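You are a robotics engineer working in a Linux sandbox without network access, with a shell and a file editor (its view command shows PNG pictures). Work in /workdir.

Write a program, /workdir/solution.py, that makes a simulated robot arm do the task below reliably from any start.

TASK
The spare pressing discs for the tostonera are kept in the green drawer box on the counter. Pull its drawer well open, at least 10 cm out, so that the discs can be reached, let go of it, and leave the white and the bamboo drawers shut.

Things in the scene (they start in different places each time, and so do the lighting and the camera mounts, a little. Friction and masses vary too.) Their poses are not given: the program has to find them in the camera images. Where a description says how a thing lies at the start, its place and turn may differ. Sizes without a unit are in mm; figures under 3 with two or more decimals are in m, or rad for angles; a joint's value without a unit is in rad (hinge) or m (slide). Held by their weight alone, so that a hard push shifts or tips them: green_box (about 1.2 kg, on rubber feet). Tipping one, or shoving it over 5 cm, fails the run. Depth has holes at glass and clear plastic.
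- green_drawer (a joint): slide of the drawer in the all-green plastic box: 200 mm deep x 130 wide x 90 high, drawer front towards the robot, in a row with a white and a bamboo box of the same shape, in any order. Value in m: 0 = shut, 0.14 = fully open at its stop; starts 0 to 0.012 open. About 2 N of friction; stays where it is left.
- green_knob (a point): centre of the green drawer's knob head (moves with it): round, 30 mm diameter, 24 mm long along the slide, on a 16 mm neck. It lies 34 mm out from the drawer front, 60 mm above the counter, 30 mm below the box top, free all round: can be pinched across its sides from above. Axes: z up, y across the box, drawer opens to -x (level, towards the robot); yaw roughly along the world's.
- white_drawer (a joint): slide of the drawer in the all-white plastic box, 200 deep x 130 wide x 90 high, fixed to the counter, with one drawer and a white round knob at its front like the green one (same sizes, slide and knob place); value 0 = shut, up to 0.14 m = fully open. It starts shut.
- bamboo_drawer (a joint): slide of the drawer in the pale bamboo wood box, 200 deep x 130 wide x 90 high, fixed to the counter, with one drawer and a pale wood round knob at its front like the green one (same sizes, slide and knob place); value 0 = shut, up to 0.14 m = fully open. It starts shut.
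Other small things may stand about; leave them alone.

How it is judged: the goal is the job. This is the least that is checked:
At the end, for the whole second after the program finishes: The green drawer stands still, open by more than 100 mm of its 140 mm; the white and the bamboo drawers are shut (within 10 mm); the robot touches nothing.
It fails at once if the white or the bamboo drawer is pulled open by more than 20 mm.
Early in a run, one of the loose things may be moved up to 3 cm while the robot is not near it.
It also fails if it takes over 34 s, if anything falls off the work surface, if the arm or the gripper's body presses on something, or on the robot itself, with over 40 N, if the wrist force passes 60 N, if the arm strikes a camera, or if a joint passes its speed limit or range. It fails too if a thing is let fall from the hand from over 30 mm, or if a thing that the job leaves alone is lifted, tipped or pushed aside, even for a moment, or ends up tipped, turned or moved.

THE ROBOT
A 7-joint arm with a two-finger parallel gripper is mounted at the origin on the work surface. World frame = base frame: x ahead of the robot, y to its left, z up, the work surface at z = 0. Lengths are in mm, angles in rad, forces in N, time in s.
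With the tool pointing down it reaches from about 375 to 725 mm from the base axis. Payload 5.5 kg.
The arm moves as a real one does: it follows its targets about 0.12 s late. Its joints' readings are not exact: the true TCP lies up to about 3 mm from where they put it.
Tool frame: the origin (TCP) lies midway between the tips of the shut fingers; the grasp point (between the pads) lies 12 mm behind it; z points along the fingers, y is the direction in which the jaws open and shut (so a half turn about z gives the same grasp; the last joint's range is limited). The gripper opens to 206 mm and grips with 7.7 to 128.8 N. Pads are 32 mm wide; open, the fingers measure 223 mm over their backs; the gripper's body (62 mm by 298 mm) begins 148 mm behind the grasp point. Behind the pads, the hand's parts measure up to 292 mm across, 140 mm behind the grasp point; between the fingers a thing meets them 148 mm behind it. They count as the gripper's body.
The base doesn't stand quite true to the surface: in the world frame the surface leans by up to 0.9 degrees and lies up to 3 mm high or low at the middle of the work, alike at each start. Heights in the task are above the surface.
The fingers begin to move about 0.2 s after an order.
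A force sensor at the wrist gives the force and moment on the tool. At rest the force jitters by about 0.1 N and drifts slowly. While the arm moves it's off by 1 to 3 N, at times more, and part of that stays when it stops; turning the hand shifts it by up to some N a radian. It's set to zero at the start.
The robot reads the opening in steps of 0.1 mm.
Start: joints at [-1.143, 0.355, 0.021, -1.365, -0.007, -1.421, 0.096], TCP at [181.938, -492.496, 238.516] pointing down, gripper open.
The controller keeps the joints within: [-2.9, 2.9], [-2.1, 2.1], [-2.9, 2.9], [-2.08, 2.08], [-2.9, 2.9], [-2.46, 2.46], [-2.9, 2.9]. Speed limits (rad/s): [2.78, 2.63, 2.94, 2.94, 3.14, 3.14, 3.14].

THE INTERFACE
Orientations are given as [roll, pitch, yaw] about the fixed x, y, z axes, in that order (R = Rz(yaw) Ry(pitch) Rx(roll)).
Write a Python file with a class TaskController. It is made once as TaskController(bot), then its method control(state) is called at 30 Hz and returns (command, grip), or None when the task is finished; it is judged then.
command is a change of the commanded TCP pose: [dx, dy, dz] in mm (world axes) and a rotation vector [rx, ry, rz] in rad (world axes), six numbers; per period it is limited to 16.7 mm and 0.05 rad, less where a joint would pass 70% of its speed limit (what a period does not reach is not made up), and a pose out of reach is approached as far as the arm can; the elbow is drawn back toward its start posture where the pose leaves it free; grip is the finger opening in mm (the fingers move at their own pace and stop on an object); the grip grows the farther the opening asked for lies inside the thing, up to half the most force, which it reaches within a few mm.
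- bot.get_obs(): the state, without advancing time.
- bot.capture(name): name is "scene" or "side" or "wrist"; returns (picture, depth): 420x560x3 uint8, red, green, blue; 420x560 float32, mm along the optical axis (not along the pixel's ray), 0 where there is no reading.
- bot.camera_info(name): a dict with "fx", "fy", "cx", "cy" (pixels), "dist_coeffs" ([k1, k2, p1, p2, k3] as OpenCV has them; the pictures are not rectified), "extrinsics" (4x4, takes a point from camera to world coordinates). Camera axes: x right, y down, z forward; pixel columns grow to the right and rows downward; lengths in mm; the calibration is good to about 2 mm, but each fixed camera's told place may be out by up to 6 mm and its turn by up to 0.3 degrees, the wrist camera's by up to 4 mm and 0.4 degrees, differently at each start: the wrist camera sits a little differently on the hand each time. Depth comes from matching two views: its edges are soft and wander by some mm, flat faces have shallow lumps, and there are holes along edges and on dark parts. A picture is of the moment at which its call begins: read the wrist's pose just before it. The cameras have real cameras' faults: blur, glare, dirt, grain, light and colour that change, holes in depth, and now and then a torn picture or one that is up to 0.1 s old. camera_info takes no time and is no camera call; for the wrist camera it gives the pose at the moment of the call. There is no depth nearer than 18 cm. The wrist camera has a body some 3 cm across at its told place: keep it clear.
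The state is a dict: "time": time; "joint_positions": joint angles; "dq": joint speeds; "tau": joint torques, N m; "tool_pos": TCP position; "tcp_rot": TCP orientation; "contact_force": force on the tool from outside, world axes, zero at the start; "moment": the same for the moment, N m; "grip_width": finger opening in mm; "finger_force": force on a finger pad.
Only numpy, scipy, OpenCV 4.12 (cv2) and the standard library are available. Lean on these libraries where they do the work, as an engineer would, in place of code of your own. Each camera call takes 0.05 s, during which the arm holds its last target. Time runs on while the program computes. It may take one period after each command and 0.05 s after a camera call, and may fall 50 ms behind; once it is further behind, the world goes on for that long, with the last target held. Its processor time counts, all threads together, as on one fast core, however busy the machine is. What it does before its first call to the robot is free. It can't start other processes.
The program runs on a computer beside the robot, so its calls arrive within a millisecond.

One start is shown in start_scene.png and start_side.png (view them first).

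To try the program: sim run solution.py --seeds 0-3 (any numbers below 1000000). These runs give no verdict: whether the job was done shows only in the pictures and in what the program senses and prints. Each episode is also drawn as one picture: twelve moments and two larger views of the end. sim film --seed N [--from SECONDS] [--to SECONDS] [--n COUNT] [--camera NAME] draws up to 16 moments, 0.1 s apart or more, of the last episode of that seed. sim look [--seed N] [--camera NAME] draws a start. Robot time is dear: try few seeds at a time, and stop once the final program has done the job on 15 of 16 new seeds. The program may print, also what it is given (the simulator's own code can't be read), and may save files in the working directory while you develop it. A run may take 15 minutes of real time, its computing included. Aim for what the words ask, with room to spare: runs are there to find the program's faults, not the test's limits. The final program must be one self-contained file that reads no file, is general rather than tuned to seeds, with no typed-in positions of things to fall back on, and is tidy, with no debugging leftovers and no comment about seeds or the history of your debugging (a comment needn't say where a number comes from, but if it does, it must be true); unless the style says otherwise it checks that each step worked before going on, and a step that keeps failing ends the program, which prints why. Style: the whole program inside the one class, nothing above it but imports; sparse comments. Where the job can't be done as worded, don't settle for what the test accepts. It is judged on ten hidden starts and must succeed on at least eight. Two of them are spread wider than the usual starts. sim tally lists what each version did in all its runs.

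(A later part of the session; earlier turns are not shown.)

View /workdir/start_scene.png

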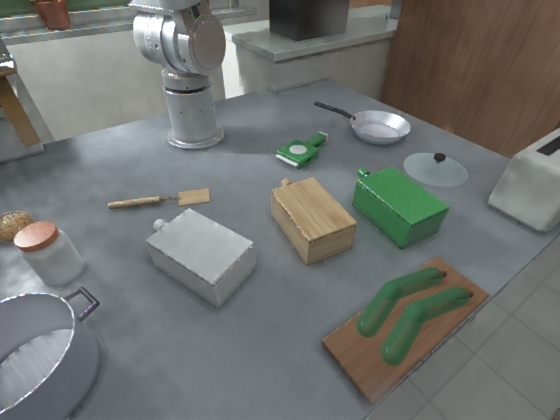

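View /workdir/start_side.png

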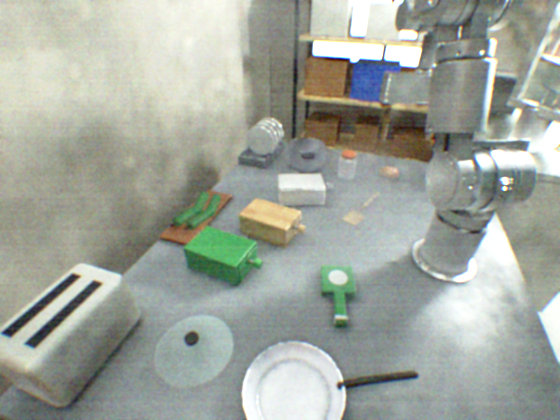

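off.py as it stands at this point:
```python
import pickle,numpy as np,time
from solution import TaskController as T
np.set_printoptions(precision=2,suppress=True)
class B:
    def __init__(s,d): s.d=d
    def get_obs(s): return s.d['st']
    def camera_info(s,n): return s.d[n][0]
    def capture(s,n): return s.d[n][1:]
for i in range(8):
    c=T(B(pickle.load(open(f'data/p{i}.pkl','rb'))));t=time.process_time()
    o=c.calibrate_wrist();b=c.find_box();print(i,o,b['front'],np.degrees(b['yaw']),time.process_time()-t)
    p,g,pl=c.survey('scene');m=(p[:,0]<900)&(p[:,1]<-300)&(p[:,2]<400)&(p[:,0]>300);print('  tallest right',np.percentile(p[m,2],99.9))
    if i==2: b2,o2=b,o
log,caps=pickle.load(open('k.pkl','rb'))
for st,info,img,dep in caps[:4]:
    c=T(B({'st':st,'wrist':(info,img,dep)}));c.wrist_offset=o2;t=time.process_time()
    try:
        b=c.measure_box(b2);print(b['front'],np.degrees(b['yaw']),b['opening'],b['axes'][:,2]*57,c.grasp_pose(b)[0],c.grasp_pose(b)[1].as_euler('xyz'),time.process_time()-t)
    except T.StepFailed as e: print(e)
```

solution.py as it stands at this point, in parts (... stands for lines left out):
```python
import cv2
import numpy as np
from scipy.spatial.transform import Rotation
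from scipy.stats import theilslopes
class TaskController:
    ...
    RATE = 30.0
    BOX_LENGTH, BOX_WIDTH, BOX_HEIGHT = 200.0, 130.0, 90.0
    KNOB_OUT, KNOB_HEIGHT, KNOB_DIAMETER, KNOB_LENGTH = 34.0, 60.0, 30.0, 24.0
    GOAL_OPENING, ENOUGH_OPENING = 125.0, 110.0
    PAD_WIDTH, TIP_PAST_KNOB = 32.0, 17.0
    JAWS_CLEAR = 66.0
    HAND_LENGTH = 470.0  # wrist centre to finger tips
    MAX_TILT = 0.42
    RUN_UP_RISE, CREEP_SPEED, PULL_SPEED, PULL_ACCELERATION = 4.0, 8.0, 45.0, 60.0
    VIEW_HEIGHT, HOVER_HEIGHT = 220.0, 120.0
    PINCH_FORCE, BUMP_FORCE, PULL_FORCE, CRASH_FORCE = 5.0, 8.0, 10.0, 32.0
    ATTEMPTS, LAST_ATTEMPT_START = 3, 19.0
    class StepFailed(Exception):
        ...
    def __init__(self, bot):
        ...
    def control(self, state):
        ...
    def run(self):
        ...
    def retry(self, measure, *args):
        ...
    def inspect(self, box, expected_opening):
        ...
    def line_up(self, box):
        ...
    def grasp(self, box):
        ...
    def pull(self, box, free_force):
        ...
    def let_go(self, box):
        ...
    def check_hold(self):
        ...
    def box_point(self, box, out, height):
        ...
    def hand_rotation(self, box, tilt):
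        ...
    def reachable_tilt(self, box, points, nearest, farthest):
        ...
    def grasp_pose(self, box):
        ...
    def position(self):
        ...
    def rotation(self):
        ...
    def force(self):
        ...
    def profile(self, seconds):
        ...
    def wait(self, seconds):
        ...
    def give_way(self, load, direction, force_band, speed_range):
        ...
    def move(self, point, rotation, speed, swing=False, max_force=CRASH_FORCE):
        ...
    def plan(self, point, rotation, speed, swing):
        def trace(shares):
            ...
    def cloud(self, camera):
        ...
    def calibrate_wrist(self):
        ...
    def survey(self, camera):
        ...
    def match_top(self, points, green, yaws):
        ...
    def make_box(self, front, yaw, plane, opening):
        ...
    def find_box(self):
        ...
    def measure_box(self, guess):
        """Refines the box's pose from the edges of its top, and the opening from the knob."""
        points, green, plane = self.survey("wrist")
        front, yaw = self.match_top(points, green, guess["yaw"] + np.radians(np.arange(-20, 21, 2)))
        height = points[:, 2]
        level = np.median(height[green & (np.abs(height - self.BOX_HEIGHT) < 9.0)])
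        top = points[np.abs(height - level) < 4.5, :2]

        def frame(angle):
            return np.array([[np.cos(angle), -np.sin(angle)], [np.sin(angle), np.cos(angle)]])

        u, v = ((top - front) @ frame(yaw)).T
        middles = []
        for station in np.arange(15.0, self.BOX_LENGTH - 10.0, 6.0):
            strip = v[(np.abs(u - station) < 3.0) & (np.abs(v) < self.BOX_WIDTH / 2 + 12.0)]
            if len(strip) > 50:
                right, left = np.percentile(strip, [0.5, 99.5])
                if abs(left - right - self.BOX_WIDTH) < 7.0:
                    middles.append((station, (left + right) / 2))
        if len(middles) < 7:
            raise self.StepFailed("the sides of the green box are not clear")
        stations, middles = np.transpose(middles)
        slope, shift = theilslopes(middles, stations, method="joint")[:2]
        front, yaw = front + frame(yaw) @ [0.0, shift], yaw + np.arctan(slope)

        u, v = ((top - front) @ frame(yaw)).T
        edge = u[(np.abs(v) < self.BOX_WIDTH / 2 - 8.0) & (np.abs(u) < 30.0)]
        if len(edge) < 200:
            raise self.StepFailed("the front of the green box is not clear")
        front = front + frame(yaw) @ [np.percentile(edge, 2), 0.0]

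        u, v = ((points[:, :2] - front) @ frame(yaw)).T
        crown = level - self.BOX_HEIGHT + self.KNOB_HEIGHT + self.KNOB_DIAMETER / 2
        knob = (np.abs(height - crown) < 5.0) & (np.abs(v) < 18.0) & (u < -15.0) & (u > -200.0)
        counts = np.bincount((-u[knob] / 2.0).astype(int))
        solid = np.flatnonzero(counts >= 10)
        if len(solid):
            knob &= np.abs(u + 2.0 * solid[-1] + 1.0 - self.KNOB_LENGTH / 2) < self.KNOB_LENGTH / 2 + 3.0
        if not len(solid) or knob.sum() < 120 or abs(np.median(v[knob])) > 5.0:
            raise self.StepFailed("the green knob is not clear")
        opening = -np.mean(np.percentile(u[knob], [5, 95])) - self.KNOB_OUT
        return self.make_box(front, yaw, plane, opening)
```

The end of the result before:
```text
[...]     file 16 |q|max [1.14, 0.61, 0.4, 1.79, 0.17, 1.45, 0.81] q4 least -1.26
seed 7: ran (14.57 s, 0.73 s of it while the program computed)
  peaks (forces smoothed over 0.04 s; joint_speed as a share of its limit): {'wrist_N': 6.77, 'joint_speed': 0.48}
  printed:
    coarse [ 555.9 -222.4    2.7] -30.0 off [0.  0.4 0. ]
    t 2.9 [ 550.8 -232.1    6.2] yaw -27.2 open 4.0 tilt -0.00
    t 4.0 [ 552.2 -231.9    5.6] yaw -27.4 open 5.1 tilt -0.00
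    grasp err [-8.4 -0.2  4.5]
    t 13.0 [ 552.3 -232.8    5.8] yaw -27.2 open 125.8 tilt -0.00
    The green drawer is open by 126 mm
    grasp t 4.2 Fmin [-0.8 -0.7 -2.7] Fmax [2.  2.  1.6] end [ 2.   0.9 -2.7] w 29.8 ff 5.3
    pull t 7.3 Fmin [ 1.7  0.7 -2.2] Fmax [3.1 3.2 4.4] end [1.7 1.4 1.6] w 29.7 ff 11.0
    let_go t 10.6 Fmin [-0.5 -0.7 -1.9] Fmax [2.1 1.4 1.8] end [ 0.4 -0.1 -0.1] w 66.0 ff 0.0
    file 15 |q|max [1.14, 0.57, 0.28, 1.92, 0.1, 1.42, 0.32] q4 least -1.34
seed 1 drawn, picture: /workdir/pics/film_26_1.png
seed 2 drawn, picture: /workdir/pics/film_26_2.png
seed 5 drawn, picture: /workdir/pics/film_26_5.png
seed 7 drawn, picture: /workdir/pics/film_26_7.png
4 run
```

```bash
cd /workdir; python - <<'E'
s=open('solution.py').read()
a='''        points, green, plane = self.survey("wrist")
'''
s=s.replace(a,a+'''        # Glare can bleach the top, so whatever lies well inside the expected outline counts as green.
        u, v = ((points[:, :2] - guess["front"][:2]) @ guess["axes"][:2, :2]).T
        green |= (np.abs(u - self.BOX_LENGTH / 2) < self.BOX_LENGTH / 2 - 20.0) & (
            np.abs(v) < self.BOX_WIDTH / 2 - 20.0)
''')
open('solution.py','w').write(s)
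E
cat solution.py dbg_tail.py > s1.py; cat >> s1.py <<'E'
_U=TaskController
class TaskController(_U):
    def reachable_tilt(s,box,pts,a,b):
        return s.MAX_TILT if len(pts)==2 else super().reachable_tilt(box,pts,a,b)
E
cat solution.py dbg_tail.py > s2.py; cat >> s2.py <<'E'
_U=TaskController
class TaskController(_U):
    n=0
    def pull(s,b,f):
        s.n+=1
        yield from super().pull(dict(b,opening=55.) if s.n==1 else b,f)
    def find_box(s):
        b=super().find_box(); b['front']=b['front']+[-22,22,0]; return b
E
sim run s1.py --seeds 2; sim run s2.py --seeds 3
cat > clr.py <<'E'
import pickle,numpy as np,glob
from solution import TaskController as T
class B:
    def __init__(s,c): s.c=c
    def get_obs(s): return s.cur[1]
    def camera_info(s,n): return s.cur[2]
    def capture(s,n): return s.cur[3:]
for i in range(8):
    d=pickle.load(open(f'data/p{i}.pkl','rb'))
    class B:
        def get_obs(s): return d['st']
        def camera_info(s,n): return d[n][0]
        def capture(s,n): return d[n][1:]
    c=T(B());b=c.find_box();p,g,pl=c.survey('scene')
    u,v=((p[:,:2]-b['front'][:2])@b['axes'][:2,:2]).T
    m=(p[:,2]>10)&(p[:,2]<40)&(abs(v)<65)&(u<-110)&(u>-400)
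    print(i,m.sum(),-np.sort(u[m])[-15] if m.sum()>15 else None)
E
python clr.py
```

```text
seed 2: ran (14.78 s, 0.38 s of it while the program computed)
  peaks (forces smoothed over 0.04 s; joint_speed as a share of its limit): {'wrist_N': 7.71, 'joint_speed': 0.41}
  printed:
    coarse [472.6 -62.6  -0.6] 3.0 off [-2.6  1.5  0. ]
    t 3.1 [472.  -70.5   1.6] yaw 3.6 open 6.8 tilt 0.41
    t 4.2 [472.5 -70.2   1.9] yaw 3.6 open 6.9 tilt 0.42
    grasp err [-8.4 -0.1  4.8]
    t 13.3 [473.  -71.3   1.5] yaw 3.8 open 126.9 tilt 0.42
    The green drawer is open by 127 mm
    grasp t 4.3 Fmin [-0.8 -0.8 -1.8] Fmax [2.  2.5 4.8] end [2.  2.3 4.8] w 29.8 ff 5.6
    pull t 7.5 Fmin [ 1.9  1.  -0.4] Fmax [3.2 2.8 6.6] end [2.4 1.3 1.4] w 29.7 ff 10.0
    let_go t 10.7 Fmin [-0.6 -0.6 -2.4] Fmax [2.5 1.3 1.7] end [ 0.5 -0.4 -0.3] w 66.0 ff 0.0
    file 17 |q|max [1.14, 0.69, 0.31, 1.84, 0.14, 1.56, 0.13] q4 least -1.37
seed 2 drawn, picture: /workdir/pics/film_27_2.png
1 run
seed 3: ran (23.89 s, 0.68 s of it while the program computed)
  peaks (forces smoothed over 0.04 s; joint_speed as a share of its limit): {'wrist_N': 7.29, 'joint_speed': 0.43}
  printed:
    coarse [602.4 258.4  -0.9] -18.0 off [-0.   1.2  0. ]
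    t 5.0 [602.4 252.3   5.1] yaw -16.7 open 7.0 tilt -0.01
    t 6.3 [601.7 253.    5. ] yaw -17.1 open 5.9 tilt -0.01
    grasp err [-8.5 -1.3  4.6]
    t 14.0 [603.1 251.8   5.2] yaw -16.9 open 78.3 tilt -0.01
    grasp err [-8.2 -1.   4.6]
    t 22.5 [602.7 251.9   5.1] yaw -17.2 open 125.2 tilt -0.01
    The green drawer is open by 125 mm
    grasp t 6.4 Fmin [-0.5 -0.8 -3.8] Fmax [3.  2.2 1.8] end [ 3.   2.1 -1.9] w 29.8 ff 5.8
    pull t 9.5 Fmin [ 1.7 -4.3 -2.8] Fmax [3.3 2.1 5.6] end [ 1.9 -1.5  2.5] w 29.7 ff 11.4
    let_go t 11.7 Fmin [-0.7 -1.9 -2.3] Fmax [2.3 0.9 4.7] end [ 0.2 -0.2 -0. ] w 66.0 ff 0.0
    file 18 |q|max [1.14, 0.67, 0.39, 1.64, 0.18, 1.47, 1.01] q4 least -1.18
seed 3 drawn, picture: /workdir/pics/film_28_3.png
1 run
0 2 None
1 313 206.16972021829926
2 13 None
3 187 286.2699386517411
4 296 341.1900992849544
5 183 263.27034928594964
6 284 271.53345338710034
7 3 None
```

View /workdir/pics/film_28_3.png

```bash
cd /workdir; cat solution.py
```

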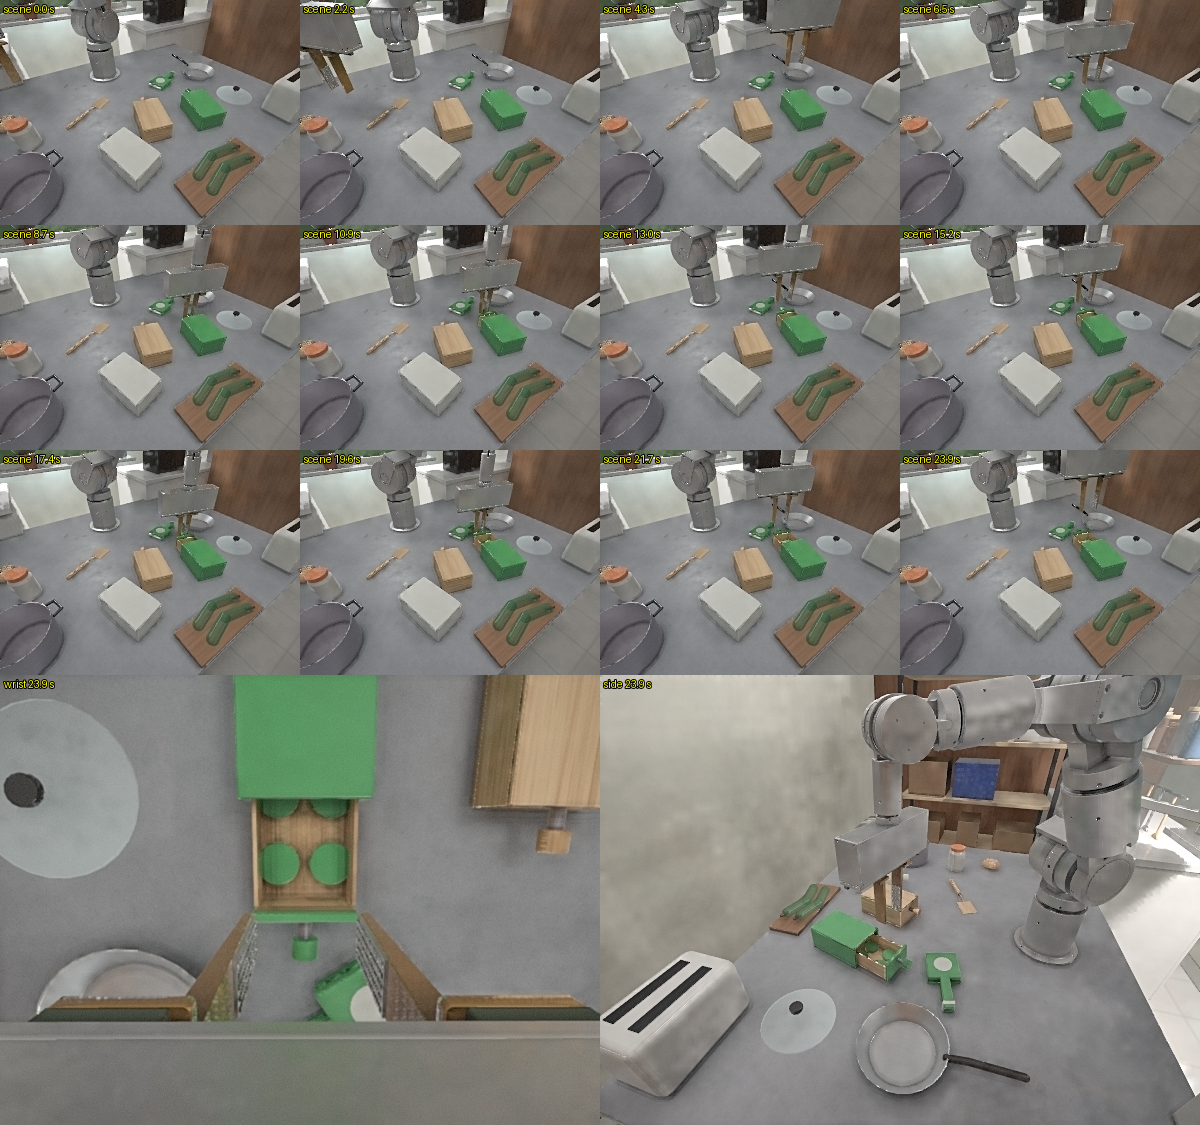

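```text
import cv2
import numpy as np
from scipy.spatial.transform import Rotation
from scipy.stats import theilslopes


class TaskController:
    """Finds the green box, pinches its knob from above and pulls the drawer out."""

    RATE = 30.0
    BOX_LENGTH, BOX_WIDTH, BOX_HEIGHT = 200.0, 130.0, 90.0
    KNOB_OUT, KNOB_HEIGHT, KNOB_DIAMETER, KNOB_LENGTH = 34.0, 60.0, 30.0, 24.0
    GOAL_OPENING, ENOUGH_OPENING = 125.0, 110.0

    PAD_WIDTH, TIP_PAST_KNOB = 32.0, 17.0
    JAWS_CLEAR = 66.0
    HAND_LENGTH = 470.0  # wrist centre to finger tips
    MAX_TILT = 0.42
    RUN_UP_RISE, CREEP_SPEED, PULL_SPEED, PULL_ACCELERATION = 4.0, 8.0, 45.0, 60.0
    VIEW_HEIGHT, HOVER_HEIGHT = 220.0, 120.0
    PINCH_FORCE, BUMP_FORCE, PULL_FORCE, CRASH_FORCE = 5.0, 8.0, 10.0, 32.0
    ATTEMPTS, LAST_ATTEMPT_START = 3, 19.0

    class StepFailed(Exception):
        pass

    def __init__(self, bot):
        cv2.setNumThreads(1)
        self.bot = bot
        self.state = bot.get_obs()
        self.grip = self.state["grip_width"]
        self.target, self.target_rotation = self.position(), self.rotation()
        self.rays = {}
        self.wrist_offset = np.zeros(3)
        self.steps = self.run()

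    def control(self, state):
        self.state = state
        try:
            command = next(self.steps)
        except StopIteration:
            return None
        except self.StepFailed as error:
            print(f"Giving up: {error}")
            return None
        self.target = self.target + command[:3]
        self.target_rotation = Rotation.from_rotvec(command[3:]) * self.target_rotation
        return command, self.grip

    # Sequence

    def run(self):
        self.wrist_offset = yield from self.retry(self.calibrate_wrist)
        box = yield from self.retry(self.find_box)
        self.grip = self.JAWS_CLEAR
        box = yield from self.inspect(box, 0.0)
        reason = "out of time"
        for _ in range(self.ATTEMPTS):
            if self.state["time"] > self.LAST_ATTEMPT_START:
                break
            try:
                box = yield from self.line_up(box)
                free_force = yield from self.grasp(box)
                yield from self.pull(box, free_force)
                reason = "the drawer did not follow the hand"
            except self.StepFailed as error:
                reason = str(error)
                print(f"Attempt failed: {reason}")
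            yield from self.let_go(box)
            box = yield from self.inspect(box, self.GOAL_OPENING)
            if box["opening"] >= self.ENOUGH_OPENING:
                print(f"The green drawer is open by {box['opening']:.0f} mm")
                return
        raise self.StepFailed(f"the drawer is open by only {box['opening']:.0f} mm ({reason})")

    def retry(self, measure, *args):
        for tries_left in reversed(range(5)):
            try:
                return measure(*args)
            except self.StepFailed:
                if not tries_left:
                    raise
            yield from self.wait(0.1)

    def inspect(self, box, expected_opening):
        """Measures the box from high above, with both its front edge and the knob in view."""
        point = self.box_point(box, self.KNOB_OUT + expected_opening / 2, self.VIEW_HEIGHT)
        tilt = self.reachable_tilt(box, [point], 340.0, 690.0)
        yield from self.move(point, self.hand_rotation(box, tilt), speed=240.0, swing=True)
        return (yield from self.retry(self.measure_box, box))

    def line_up(self, box):
        """Hovers just over the knob until a fresh look agrees with where the hand is."""
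        for _ in range(3):
            point, rotation = self.grasp_pose(box)
            lift = box["axes"][:, 2] * (self.HOVER_HEIGHT - self.KNOB_HEIGHT + self.TIP_PAST_KNOB)
            yield from self.move(point + lift, rotation, speed=120.0)
            if box["opening"] > 25.0:  # the box itself is then out of view
                return box
            box = yield from self.retry(self.measure_box, box)
            if np.linalg.norm(self.grasp_pose(box)[0] - point) < 6.0:
                return box
        raise self.StepFailed("the knob's place is different at each look")

    def grasp(self, box):
        """Pinches the knob lightly; returns the force read just before touching it."""
        inward, across, up = box["axes"].T
        yield from self.move(*self.grasp_pose(box), speed=65.0, max_force=self.BUMP_FORCE)
        self.grip = self.KNOB_DIAMETER + 5.0
        readings = []
        for _ in range(15):
            readings.append(self.force())
            yield np.zeros(6)
        free_force = np.median(readings, axis=0)
        # The hand sags as the shoulder reverses, so get it rising and moving out before the jaws close.
        for tick in range(55):
            if self.state["finger_force"] >= self.PINCH_FORCE:
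                break
            command = self.give_way(self.force() - free_force, across, (-1.5, 1.5), (-3.0, 3.0))
            command[:3] -= inward * self.CREEP_SPEED / self.RATE
            if tick < 6:
                command[:3] += up * self.RUN_UP_RISE / 6
            if tick >= 14:
                self.grip = min(self.grip - 0.03, max(self.grip - 0.5, self.KNOB_DIAMETER - 0.3))
            yield command
        self.check_hold()
        return free_force

    def pull(self, box, free_force):
        inward, across, up = box["axes"].T
        stroke = left = self.GOAL_OPENING - box["opening"]
        start, speed = self.position(), self.CREEP_SPEED
        while left > 0.0:
            self.check_hold()
            load = self.force() - free_force
            if np.dot(load, inward) > self.PULL_FORCE or np.linalg.norm(load) > self.CRASH_FORCE:
                raise self.StepFailed("the drawer resists the pull")
            speed = min(speed + self.PULL_ACCELERATION / self.RATE, self.PULL_SPEED,
                        np.sqrt(2.0 * self.PULL_ACCELERATION * left))
            left -= speed / self.RATE
            command = self.give_way(load, across, (-2.0, 2.0), (-2.0, 2.0))
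            # Bear down a little: lifting the knob unloads the box's feet, and the box slides along.
            command += self.give_way(load, up, (1.5, 6.0), (-4.0, 0.5))
            command[:3] -= inward * speed / self.RATE
            yield command
        yield from self.wait(0.1)
        if np.dot(start - self.position(), inward) < stroke - 8.0:
            raise self.StepFailed("the arm could not complete the pull")

    def let_go(self, box):
        self.grip = self.JAWS_CLEAR
        for _ in range(60):
            if self.state["grip_width"] > self.JAWS_CLEAR - 8.0:
                break
            yield np.zeros(6)
        else:
            raise self.StepFailed("the fingers do not open")
        up = box["axes"][:, 2]
        rise = max(self.HOVER_HEIGHT - np.dot(self.target - box["front"], up), 0.0)
        yield from self.move(self.target + up * rise, self.target_rotation, speed=80.0)

    def check_hold(self):
        width = self.state["grip_width"]
        if abs(width - self.KNOB_DIAMETER) > 3.0 or self.state["finger_force"] < 3.0:
            raise self.StepFailed(f"the knob is not held (jaws at {width:.1f} mm)")

    # Poses: a box has "front" (on the counter, mid front edge) and "axes" (inward, left, up)

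    def box_point(self, box, out, height):
        return box["front"] + box["axes"] @ [-out, 0.0, height]

    def hand_rotation(self, box, tilt):
        return Rotation.from_matrix(box["axes"]) * Rotation.from_euler("xy", [np.pi, tilt])

    def reachable_tilt(self, box, points, nearest, farthest):
        """The least lean along the slide that keeps the wrist within reach at all the points."""
        tilts = np.linspace(-self.MAX_TILT, self.MAX_TILT, 85)
        shifts = self.HAND_LENGTH * np.outer(np.sin(tilts), box["axes"][:2, 0])
        radii = np.linalg.norm(np.array(points)[:, None, :2] + shifts, axis=2)
        excess = np.maximum(np.maximum(nearest - radii, radii - farthest), 0.0).max(axis=0)
        return tilts[np.argmin(excess + np.abs(tilts))]

    def grasp_pose(self, box):
        path = [self.box_point(box, self.KNOB_OUT + opening, self.KNOB_HEIGHT)
                for opening in (box["opening"], self.GOAL_OPENING)]
        tilt = self.reachable_tilt(box, path, 420.0, 710.0)
        rotation = self.hand_rotation(box, tilt)
        # Fingers that lean over the box are set further out, to clear its top edge.
        setback = 16.0 * max(tilt, 0.0) - 2.0
        point = path[0] - setback * box["axes"][:, 0] + rotation.apply([0.0, 0.0, self.TIP_PAST_KNOB])
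        return point, rotation

    # Motion

    def position(self):
        return np.array(self.state["tool_pos"])

    def rotation(self):
        return Rotation.from_euler("xyz", self.state["tcp_rot"])

    def force(self):
        return np.array(self.state["contact_force"])

    def profile(self, seconds):
        t = np.linspace(0.0, 1.0, int(seconds * self.RATE) + 1)
        return t ** 3 * (10.0 - 15.0 * t + 6.0 * t * t)

    def wait(self, seconds):
        for _ in range(round(seconds * self.RATE)):
            yield np.zeros(6)

    def give_way(self, load, direction, force_band, speed_range):
        push = np.dot(load, direction)
        speed = np.clip(0.4 * (push - np.clip(push, *force_band)), *speed_range)
        return np.append(direction * speed / self.RATE, np.zeros(3))

    def move(self, point, rotation, speed, swing=False, max_force=CRASH_FORCE):
        """Moves in a line, or in an arc about the base, and comes to rest there."""
        free_force = self.force()
        for _ in range(2):
            for command in self.plan(point, rotation, speed, swing):
                if np.linalg.norm(self.force() - free_force) > max_force:
                    raise self.StepFailed("the hand ran into something")
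                yield command
            miss = np.linalg.norm(self.position() - point)
            if miss < 6.0:
                return
            # The controller drops what it cannot reach, so start again from where the arm is.
            self.target, self.target_rotation = self.position(), self.rotation()
        raise self.StepFailed(f"the arm stopped {miss:.0f} mm from its target")

    def plan(self, point, rotation, speed, swing):
        def trace(shares):
            path = self.target + np.outer(shares, point - self.target)
            if swing:
                first, last = complex(*self.target[:2]), complex(*point[:2])
                arc = first * (last / first) ** shares
                path[:, 0], path[:, 1] = arc.real, arc.imag
            return np.diff(path, axis=0)

        length = np.linalg.norm(trace(np.linspace(0.0, 1.0, 20)), axis=1).sum()
        turn = (rotation * self.target_rotation.inv()).as_rotvec()
        shares = self.profile(max(length / speed, np.linalg.norm(turn) / 0.55, 0.4))
        shares = np.append(shares, np.ones(10))
        return np.hstack([trace(shares), np.outer(np.diff(shares), turn)])

    # Vision

    def cloud(self, camera):
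        """World points of one picture, and which of them are green."""
        self.state = self.bot.get_obs()
        info = self.bot.camera_info(camera)
        picture, depth = self.bot.capture(camera)
        if camera not in self.rays:
            matrix = np.array([[info["fx"], 0, info["cx"]], [0, info["fy"], info["cy"]], [0, 0, 1]])
            pixels = np.dstack(np.indices(depth.shape)[::-1]).reshape(-1, 1, 2).astype(np.float32)
            flat = cv2.undistortPoints(pixels, matrix, np.array(info["dist_coeffs"]))
            self.rays[camera] = cv2.convertPointsToHomogeneous(flat).reshape(*depth.shape, 3)
        valid = depth > 0
        pose = np.array(info["extrinsics"])
        points = (self.rays[camera][valid] * depth[valid, None]) @ pose[:3, :3].T + pose[:3, 3]
        if camera == "wrist":
            points -= self.rotation().apply(self.wrist_offset)
        hsv = cv2.cvtColor(cv2.GaussianBlur(picture, (5, 5), 0), cv2.COLOR_RGB2HSV)
        return points, cv2.inRange(hsv, (42, 60, 20), (88, 255, 255))[valid] > 0

    def calibrate_wrist(self):
        """How far the wrist camera misplaces the open pads, in the tool frame."""
        points, _ = self.cloud("wrist")
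        x, y, z = ((points - self.position()) @ self.rotation().as_matrix()).T
        half = self.state["grip_width"] / 2
        faces, edges = [], []
        for side in (-1, 1):
            pad = (np.abs(y - side * half) < 15.0) & (np.abs(x) < 30.0) & (z > -40.0) & (z < -12.0)
            if pad.sum() < 100:
                raise self.StepFailed("the wrist camera does not see the pads")
            faces.append(np.median(y[pad & (np.abs(x) < 10.0)]))
            edges.append(np.percentile(x[pad], 98))
        if not abs(faces[1] - faces[0] - 2 * half) < 6.0:
            raise self.StepFailed("the pads are not seen where they should be")
        return np.array([np.mean(edges) - self.PAD_WIDTH / 2, np.mean(faces), 0.0])

    def survey(self, camera):
        """Points ahead of the robot with z above the counter, their greenness, the counter's plane."""
        points, green = self.cloud(camera)
        ahead = (points[:, 0] > 150.0) & (points[:, 0] < 1050.0) & (np.abs(points[:, 1]) < 650.0)
        points, green = points[ahead], green[ahead]
        design = np.column_stack([points[:, :2], np.ones(len(points))])
        plane = np.zeros(3)
        for band in (25.0, 10.0, 5.0, 3.0):
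            flat = np.abs(points[::7, 2] - design[::7] @ plane) < band
            if flat.sum() < 200:
                raise self.StepFailed(f"the {camera} camera does not see the counter")
            plane = np.linalg.lstsq(design[::7][flat], points[::7, 2][flat], rcond=None)[0]
        points[:, 2] -= design @ plane
        return points, green, plane

    def match_top(self, points, green, yaws):
        """Mid front edge and yaw of the box-sized rectangle that best covers green at box height."""
        cell = 5.0
        corner = points[:, :2].min(axis=0)
        cols, rows = ((points[:, :2] - corner) / cell).astype(int).T
        top = np.abs(points[:, 2] - self.BOX_HEIGHT) < 9.0
        grid = np.zeros((rows.max() + 1, cols.max() + 1), np.float32)
        for chosen, worth in ((points[:, 2] < 70.0, -1.0), (top, 0.2), (top & green, 1.0)):
            grid[rows[chosen], cols[chosen]] = worth
        dy, dx = np.mgrid[-24:25, -24:25] * cell
        best = (-np.inf,)
        for yaw in yaws:
            c, s = np.cos(yaw), np.sin(yaw)
            inside = np.minimum(self.BOX_LENGTH / 2 - np.abs(c * dx + s * dy),
                                self.BOX_WIDTH / 2 - np.abs(c * dy - s * dx))
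            kernel = np.clip(inside / cell + 0.5, 0.0, 1.0).astype(np.float32)
            scores = cv2.filter2D(grid, -1, kernel / kernel.sum(), borderType=cv2.BORDER_CONSTANT)
            _, score, _, place = cv2.minMaxLoc(scores)
            best = max(best, (score, place, yaw))
        score, place, yaw = best
        if score < 0.25:
            raise self.StepFailed("no green box in view")
        centre = corner + (np.array(place) + 0.5) * cell
        return centre - self.BOX_LENGTH / 2 * np.array([np.cos(yaw), np.sin(yaw)]), yaw

    def make_box(self, front, yaw, plane, opening):
        up = np.array([-plane[0], -plane[1], 1.0])
        left = np.cross(up, [np.cos(yaw), np.sin(yaw), 0.0])
        axes = np.column_stack([np.cross(left, up), left, up])
        return {"front": np.append(front, plane @ [*front, 1.0]), "yaw": yaw, "opening": opening,
                "axes": axes / np.linalg.norm(axes, axis=0)}

    def find_box(self):
        points, green, planes = zip(self.survey("scene"), self.survey("side"))
        front, yaw = self.match_top(np.vstack(points), np.hstack(green), np.radians(np.arange(-75, 76, 3)))
        return self.make_box(front, yaw, planes[0], 0.0)

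    def measure_box(self, guess):
        """Refines the box's pose from the edges of its top, and the opening from the knob."""
        points, green, plane = self.survey("wrist")
        # Glare can bleach the top, so whatever lies well inside the expected outline counts as green.
        u, v = ((points[:, :2] - guess["front"][:2]) @ guess["axes"][:2, :2]).T
        green |= (np.abs(u - self.BOX_LENGTH / 2) < self.BOX_LENGTH / 2 - 20.0) & (
            np.abs(v) < self.BOX_WIDTH / 2 - 20.0)
        front, yaw = self.match_top(points, green, guess["yaw"] + np.radians(np.arange(-20, 21, 2)))
        height = points[:, 2]
        level = np.median(height[green & (np.abs(height - self.BOX_HEIGHT) < 9.0)])
        top = points[np.abs(height - level) < 4.5, :2]

        def frame(angle):
            return np.array([[np.cos(angle), -np.sin(angle)], [np.sin(angle), np.cos(angle)]])

        u, v = ((top - front) @ frame(yaw)).T
        middles = []
        for station in np.arange(15.0, self.BOX_LENGTH - 10.0, 6.0):
            strip = v[(np.abs(u - station) < 3.0) & (np.abs(v) < self.BOX_WIDTH / 2 + 12.0)]
            if len(strip) > 50:
                right, left = np.percentile(strip, [0.5, 99.5])
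                if abs(left - right - self.BOX_WIDTH) < 7.0:
                    middles.append((station, (left + right) / 2))
        if len(middles) < 7:
            raise self.StepFailed("the sides of the green box are not clear")
        stations, middles = np.transpose(middles)
        slope, shift = theilslopes(middles, stations, method="joint")[:2]
        front, yaw = front + frame(yaw) @ [0.0, shift], yaw + np.arctan(slope)

        u, v = ((top - front) @ frame(yaw)).T
        edge = u[(np.abs(v) < self.BOX_WIDTH / 2 - 8.0) & (np.abs(u) < 30.0)]
        if len(edge) < 200:
            raise self.StepFailed("the front of the green box is not clear")
        front = front + frame(yaw) @ [np.percentile(edge, 2), 0.0]

        u, v = ((points[:, :2] - front) @ frame(yaw)).T
        crown = level - self.BOX_HEIGHT + self.KNOB_HEIGHT + self.KNOB_DIAMETER / 2
        knob = (np.abs(height - crown) < 5.0) & (np.abs(v) < 18.0) & (u < -15.0) & (u > -200.0)
        counts = np.bincount((-u[knob] / 2.0).astype(int))
        solid = np.flatnonzero(counts >= 10)
        if len(solid):
            knob &= np.abs(u + 2.0 * solid[-1] + 1.0 - self.KNOB_LENGTH / 2) < self.KNOB_LENGTH / 2 + 3.0
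        if not len(solid) or knob.sum() < 120 or abs(np.median(v[knob])) > 5.0:
            raise self.StepFailed("the green knob is not clear")
        opening = -np.mean(np.percentile(u[knob], [5, 95])) - self.KNOB_OUT
        return self.make_box(front, yaw, plane, opening)
```

```bash
cd /workdir; sed -i 's/GOAL_OPENING, ENOUGH_OPENING = 125.0/GOAL_OPENING, ENOUGH_OPENING = 131.0/' solution.py; sim run solution.py --seeds 100-107
```

```text
seed 100: ran (15.24 s, 0.61 s of it while the program computed)
  peaks (forces smoothed over 0.04 s; joint_speed as a share of its limit): {'wrist_N': 7.55, 'joint_speed': 0.47}
  printed:
    The green drawer is open by 134 mm
seed 101: ran (15.26 s, 0.56 s of it while the program computed)
  peaks (forces smoothed over 0.04 s; joint_speed as a share of its limit): {'wrist_N': 6.62, 'joint_speed': 0.45}
  printed:
    The green drawer is open by 132 mm
seed 102: ran (16.42 s, 0.55 s of it while the program computed)
  peaks (forces smoothed over 0.04 s; joint_speed as a share of its limit): {'wrist_N': 6.75, 'joint_speed': 0.42}
  printed:
    The green drawer is open by 133 mm
seed 103: ran (15.27 s, 0.3 s of it while the program computed)
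  peaks (forces smoothed over 0.04 s; joint_speed as a share of its limit): {'wrist_N': 7.37, 'joint_speed': 0.44}
  printed:
    The green drawer is open by 134 mm
seed 104: ran (15.93 s, 0.63 s of it while the program computed)
  peaks (forces smoothed over 0.04 s; joint_speed as a share of its limit): {'wrist_N': 6.83, 'joint_speed': 0.5}
  printed:
    The green drawer is open by 132 mm
seed 105: ran (16.94 s, 0.84 s of it while the program computed)
  peaks (forces smoothed over 0.04 s; joint_speed as a share of its limit): {'wrist_N': 6.79, 'joint_speed': 0.48}
  printed:
    The green drawer is open by 133 mm
seed 106: ran (15.15 s, 0.78 s of it while the program computed)
  peaks (forces smoothed over 0.04 s; joint_speed as a share of its limit): {'wrist_N': 6.95, 'joint_speed': 0.46}
  printed:
    The green drawer is open by 131 mm
seed 107: ran (14.54 s, 0.81 s of it while the program computed)
  peaks (forces smoothed over 0.04 s; joint_speed as a share of its limit): {'wrist_N': 6.83, 'joint_speed': 0.35}
  printed:
    The green drawer is open by 132 mm
seed 100 drawn, picture: /workdir/pics/film_36_100.png
seed 101 drawn, picture: /workdir/pics/film_36_101.png
seed 102 drawn, picture: /workdir/pics/film_36_102.png
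seed 103 drawn, picture: /workdir/pics/film_36_103.png
seed 104 drawn, picture: /workdir/pics/film_36_104.png
seed 105 drawn, picture: /workdir/pics/film_36_105.png
seed 106 drawn, picture: /workdir/pics/film_36_106.png
seed 107 drawn, picture: /workdir/pics/film_36_107.png
8 run
```

```bash
cd /workdir; sim run solution.py --seeds 108-115 | grep -v drawn; python - <<'E'
import cv2,glob,numpy as np
for k,rng in enumerate((range(100,108),range(108,116))):
    T=[]
    for s in rng:
        im=cv2.imread(glob.glob(f'pics/film_*_{s}.png')[0])
        t=np.hstack([np.vstack([im[:225,:300],im[450:675,900:]]),im[675:1125,:600]]);T.append(t)
    cv2.imwrite(f'e{k}.png',np.vstack([np.hstack(T[i:i+2]) for i in range(0,8,2)]))
E
```

View /workdir/e0.png

View /workdir/e1.png

```text
seed 108: ran (14.98 s, 0.98 s of it while the program computed)
  peaks (forces smoothed over 0.04 s; joint_speed as a share of its limit): {'wrist_N': 6.9, 'joint_speed': 0.48}
  printed:
    The green drawer is open by 132 mm
seed 109: ran (14.81 s, 0.64 s of it while the program computed)
  peaks (forces smoothed over 0.04 s; joint_speed as a share of its limit): {'wrist_N': 6.37, 'joint_speed': 0.37}
  printed:
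    The green drawer is open by 134 mm
seed 110: ran (15.11 s, 0.54 s of it while the program computed)
  peaks (forces smoothed over 0.04 s; joint_speed as a share of its limit): {'wrist_N': 7.86, 'joint_speed': 0.43}
  printed:
    The green drawer is open by 132 mm
seed 111: ran (15.47 s, 0.93 s of it while the program computed)
  peaks (forces smoothed over 0.04 s; joint_speed as a share of its limit): {'wrist_N': 7.23, 'joint_speed': 0.46}
  printed:
    The green drawer is open by 133 mm
seed 112: ran (15.12 s, 0.39 s of it while the program computed)
  peaks (forces smoothed over 0.04 s; joint_speed as a share of its limit): {'wrist_N': 6.78, 'joint_speed': 0.42}
  printed:
    The green drawer is open by 130 mm
seed 113: ran (16.95 s, 0.48 s of it while the program computed)
  peaks (forces smoothed over 0.04 s; joint_speed as a share of its limit): {'wrist_N': 6.69, 'joint_speed': 0.5}
  printed:
    The green drawer is open by 132 mm
seed 114: ran (16.17 s, 0.51 s of it while the program computed)
  peaks (forces smoothed over 0.04 s; joint_speed as a share of its limit): {'wrist_N': 6.29, 'joint_speed': 0.33}
  printed:
    The green drawer is open by 131 mm
seed 115: ran (15.9 s, 0.53 s of it while the program computed)
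  peaks (forces smoothed over 0.04 s; joint_speed as a share of its limit): {'wrist_N': 7.28, 'joint_speed': 0.46}
  printed:
    The green drawer is open by 132 mm
8 run
```

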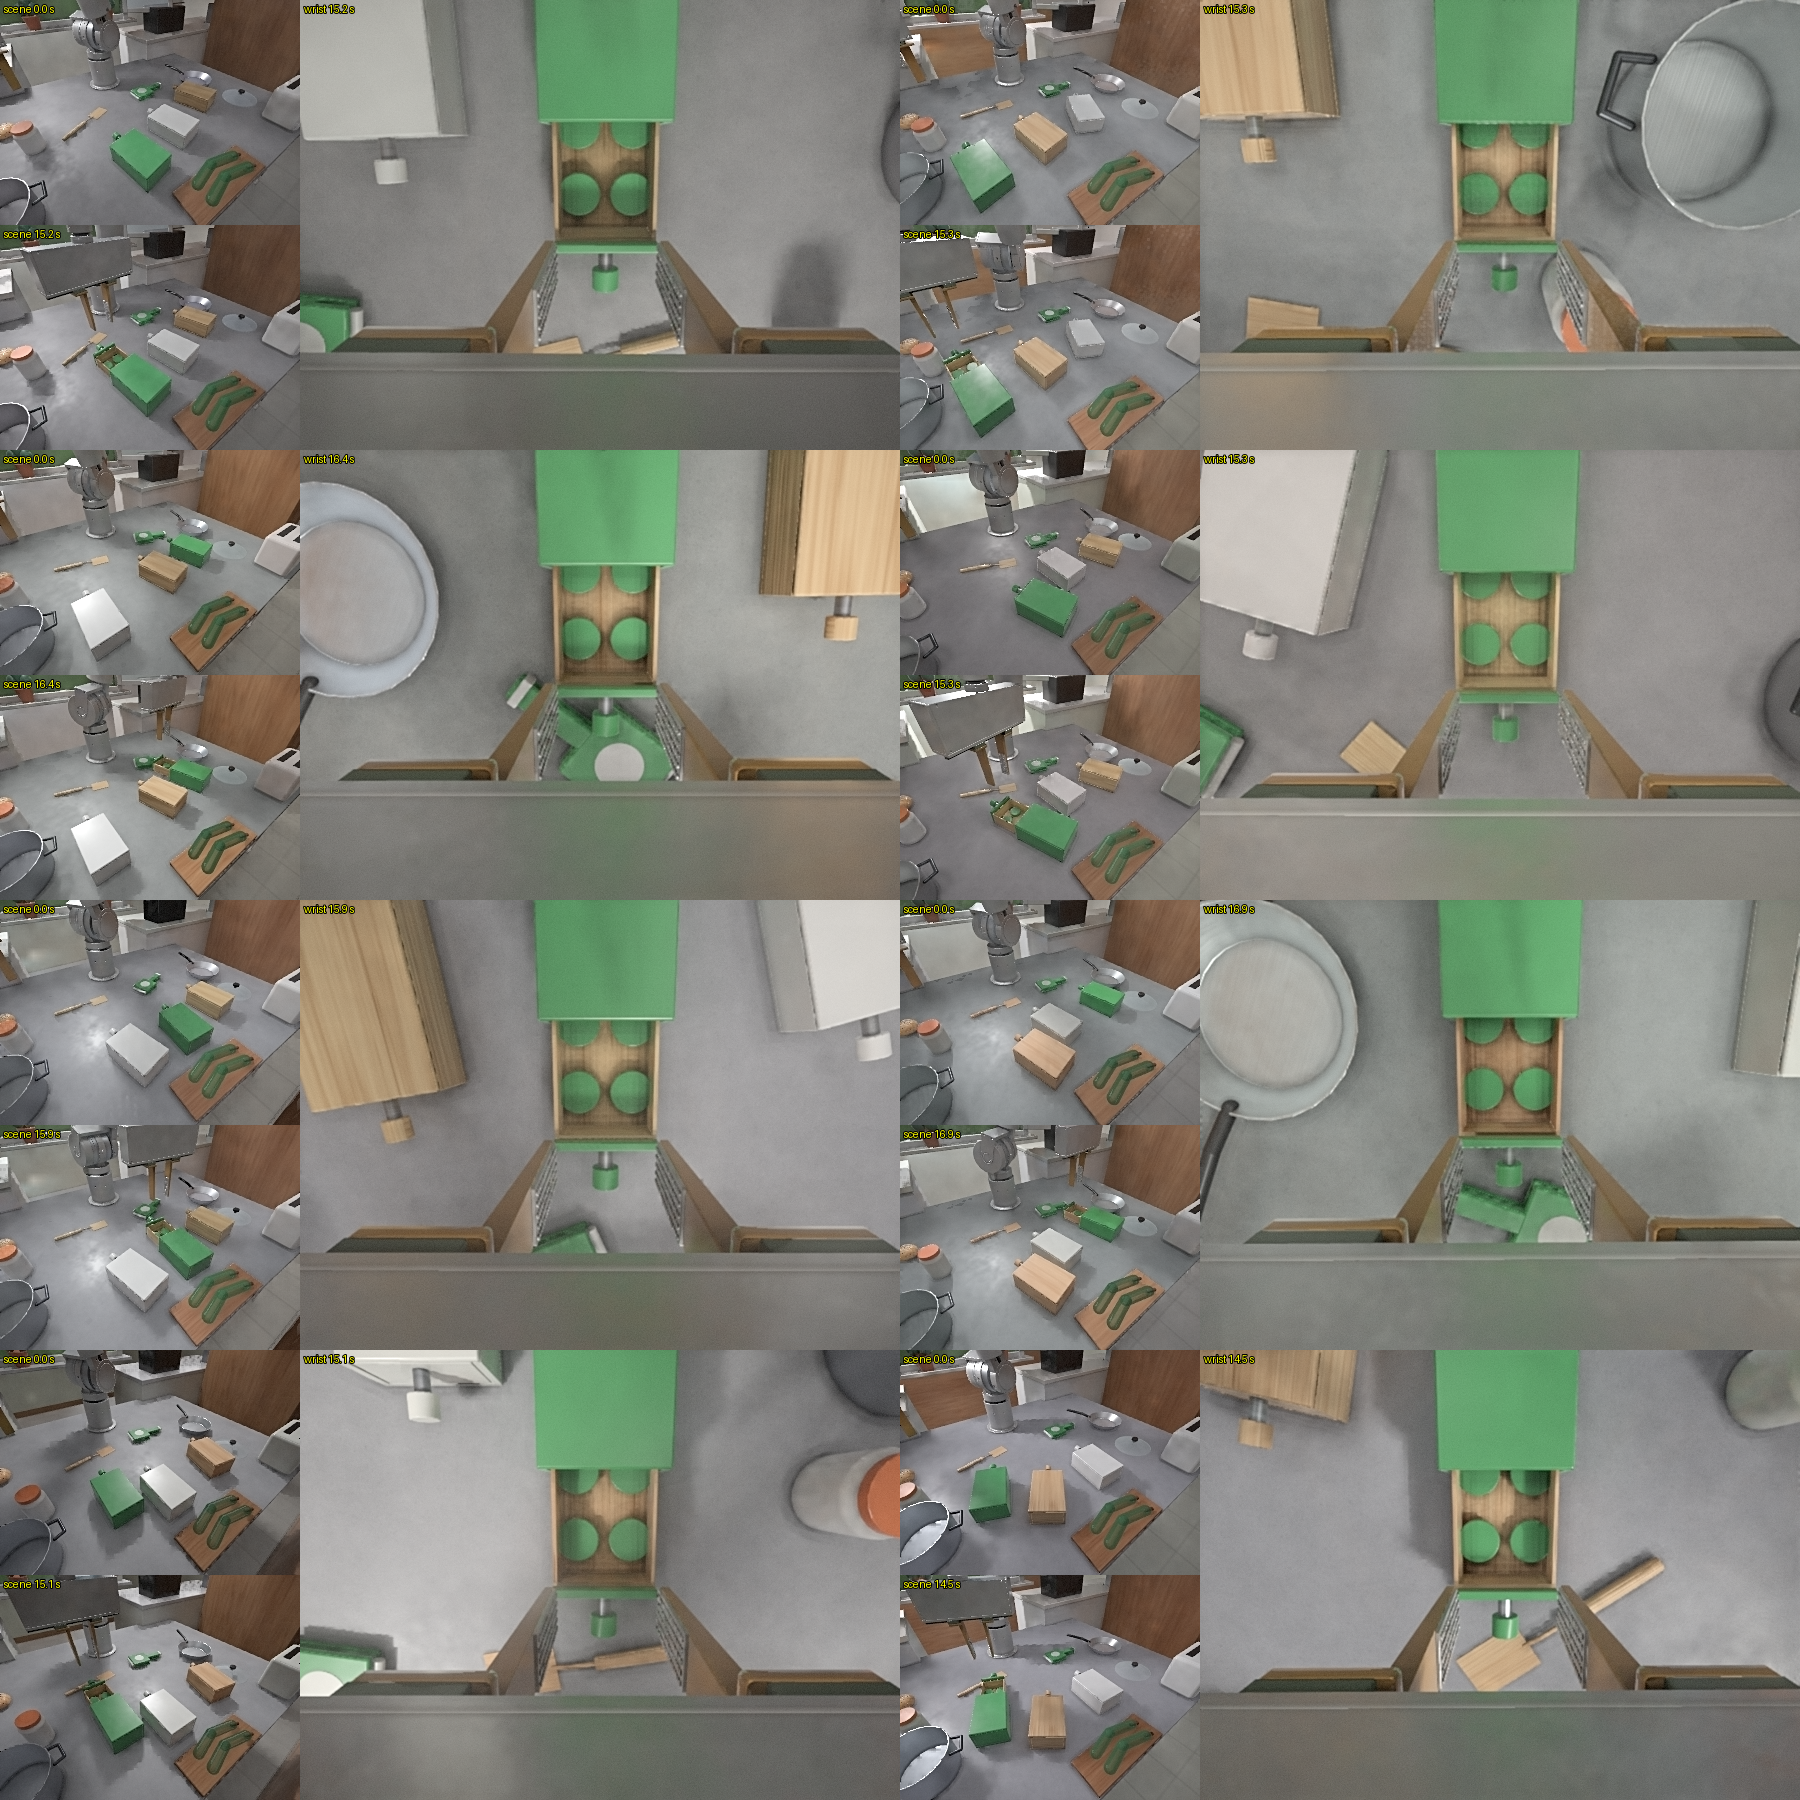

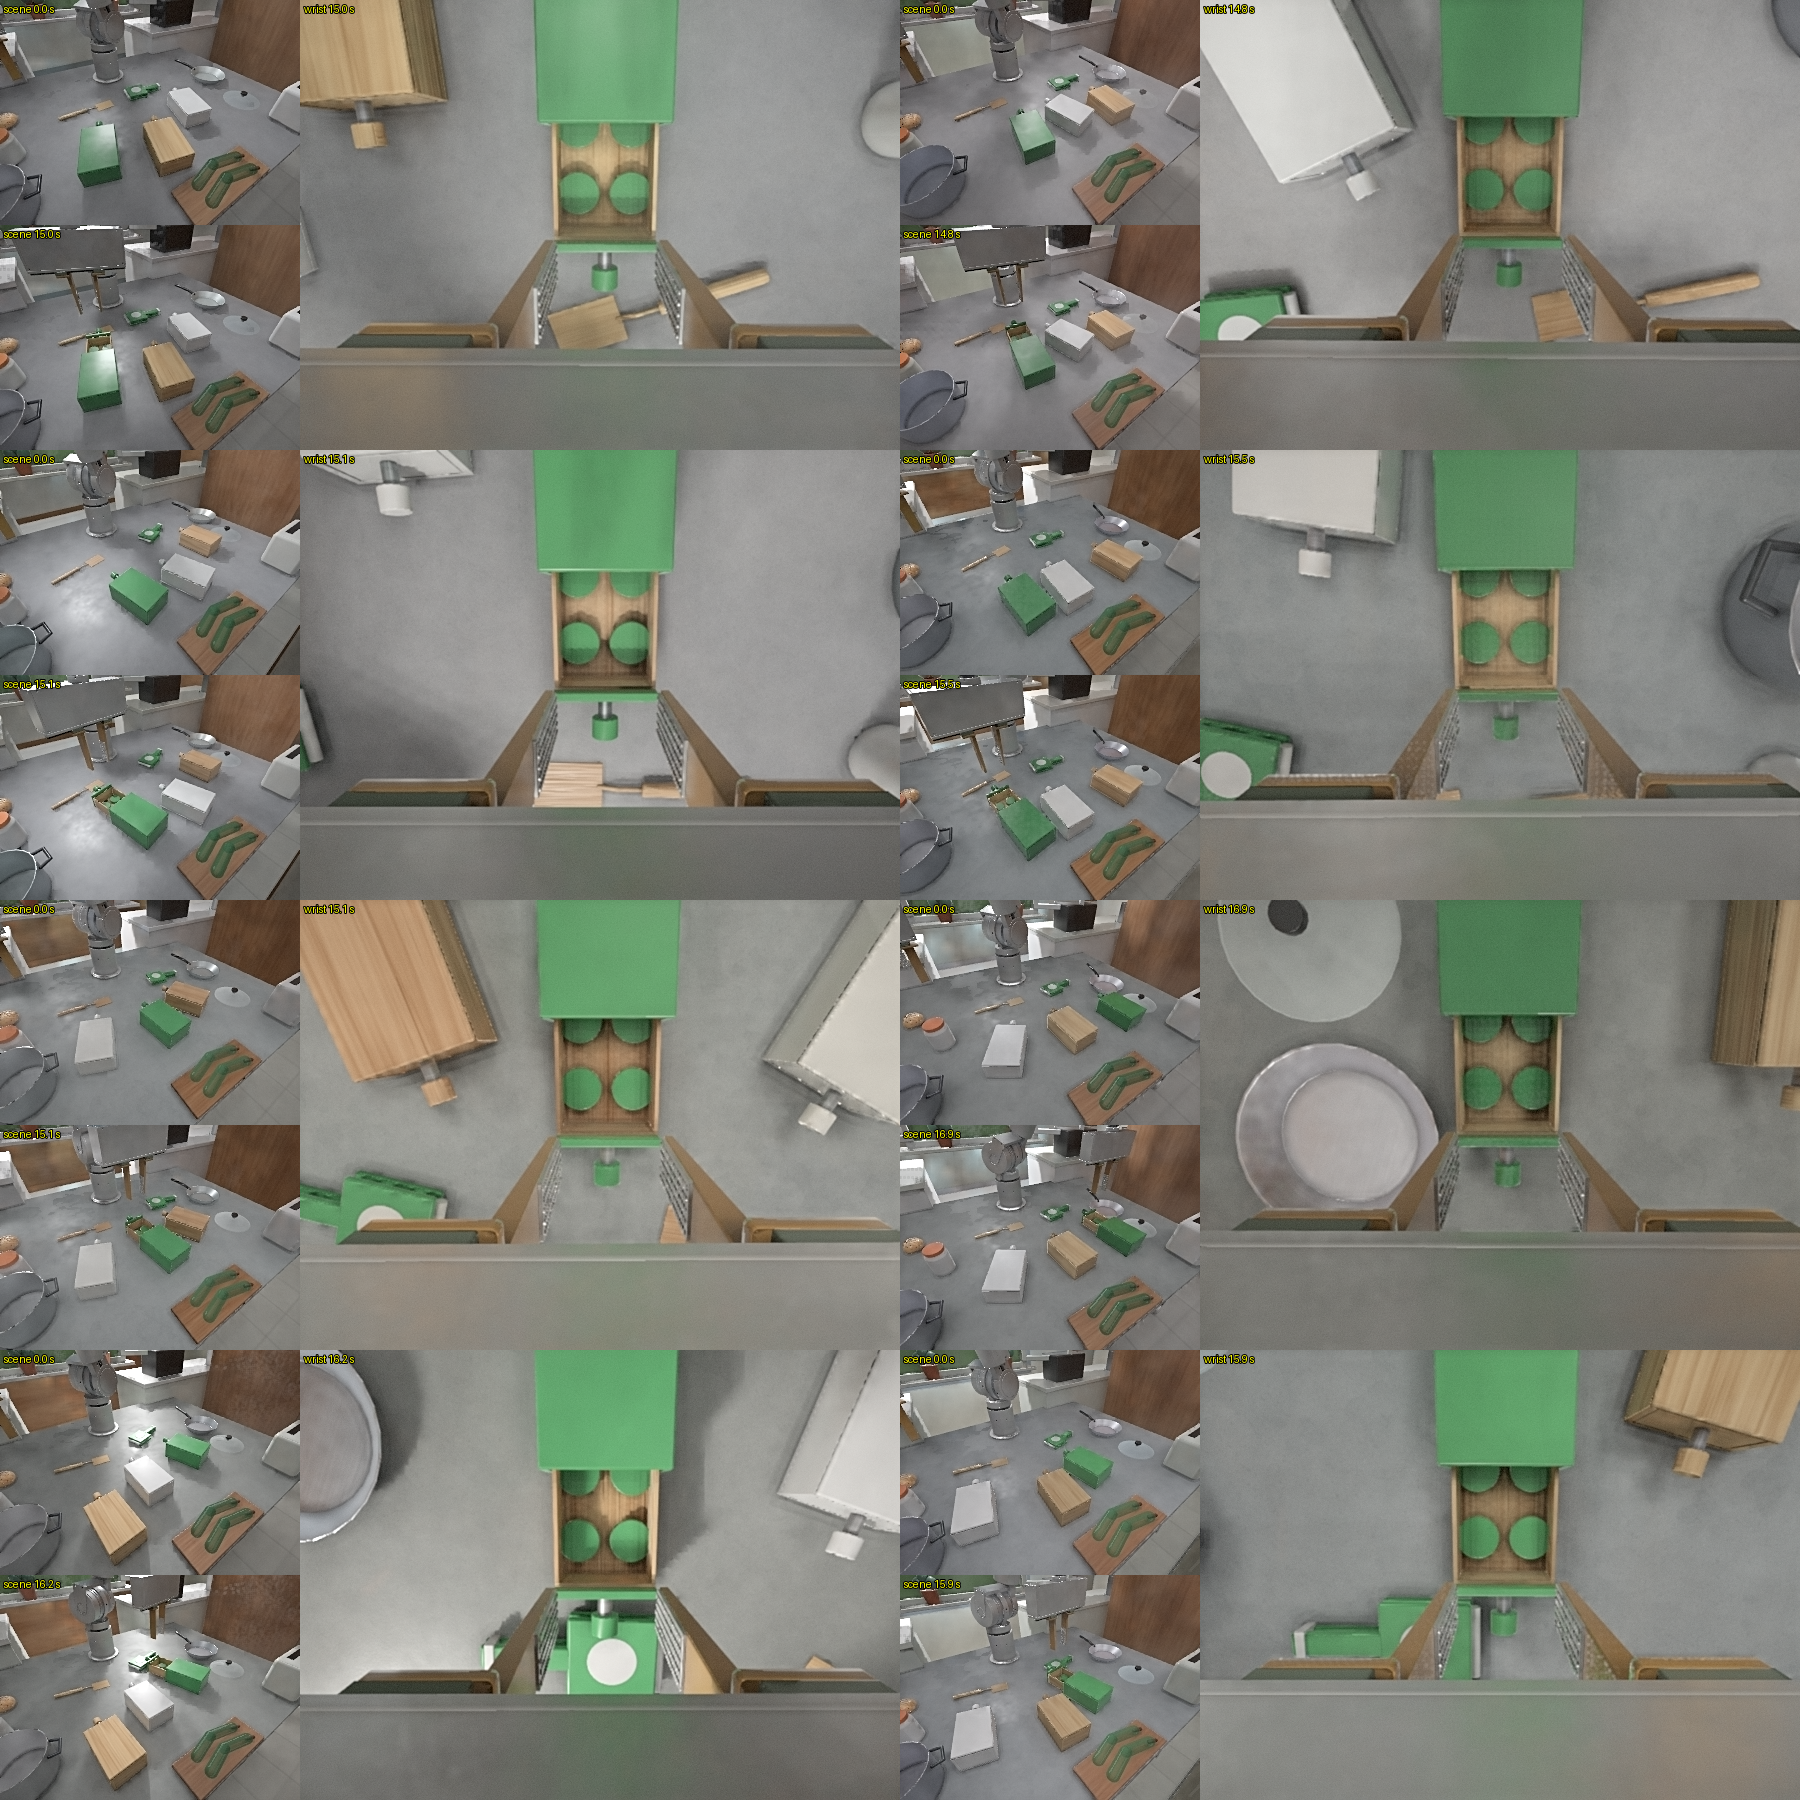

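```bash
cd /workdir; for s in 102 114 115 101; do sim film --seed $s --from 0 --to 17 --n 4 --camera side; done; sim film --seed 114 --from 10.5 --to 14 --n 12 --camera wrist;  sim film --seed 101 --from 9.5 --to 13 --n 12 --camera wrist; ls -t pics | head
```

```text
picture: /workdir/pics/part_0_102.png
picture: /workdir/pics/part_1_114.png
picture: /workdir/pics/part_2_115.png
picture: /workdir/pics/part_3_101.png
picture: /workdir/pics/part_4_114.png
picture: /workdir/pics/part_5_101.png
part_5_101.png
part_4_114.png
part_3_101.png
part_2_115.png
part_1_114.png
part_0_102.png
film_44_115.png
film_44_114.png
film_44_113.png
film_44_112.png
```

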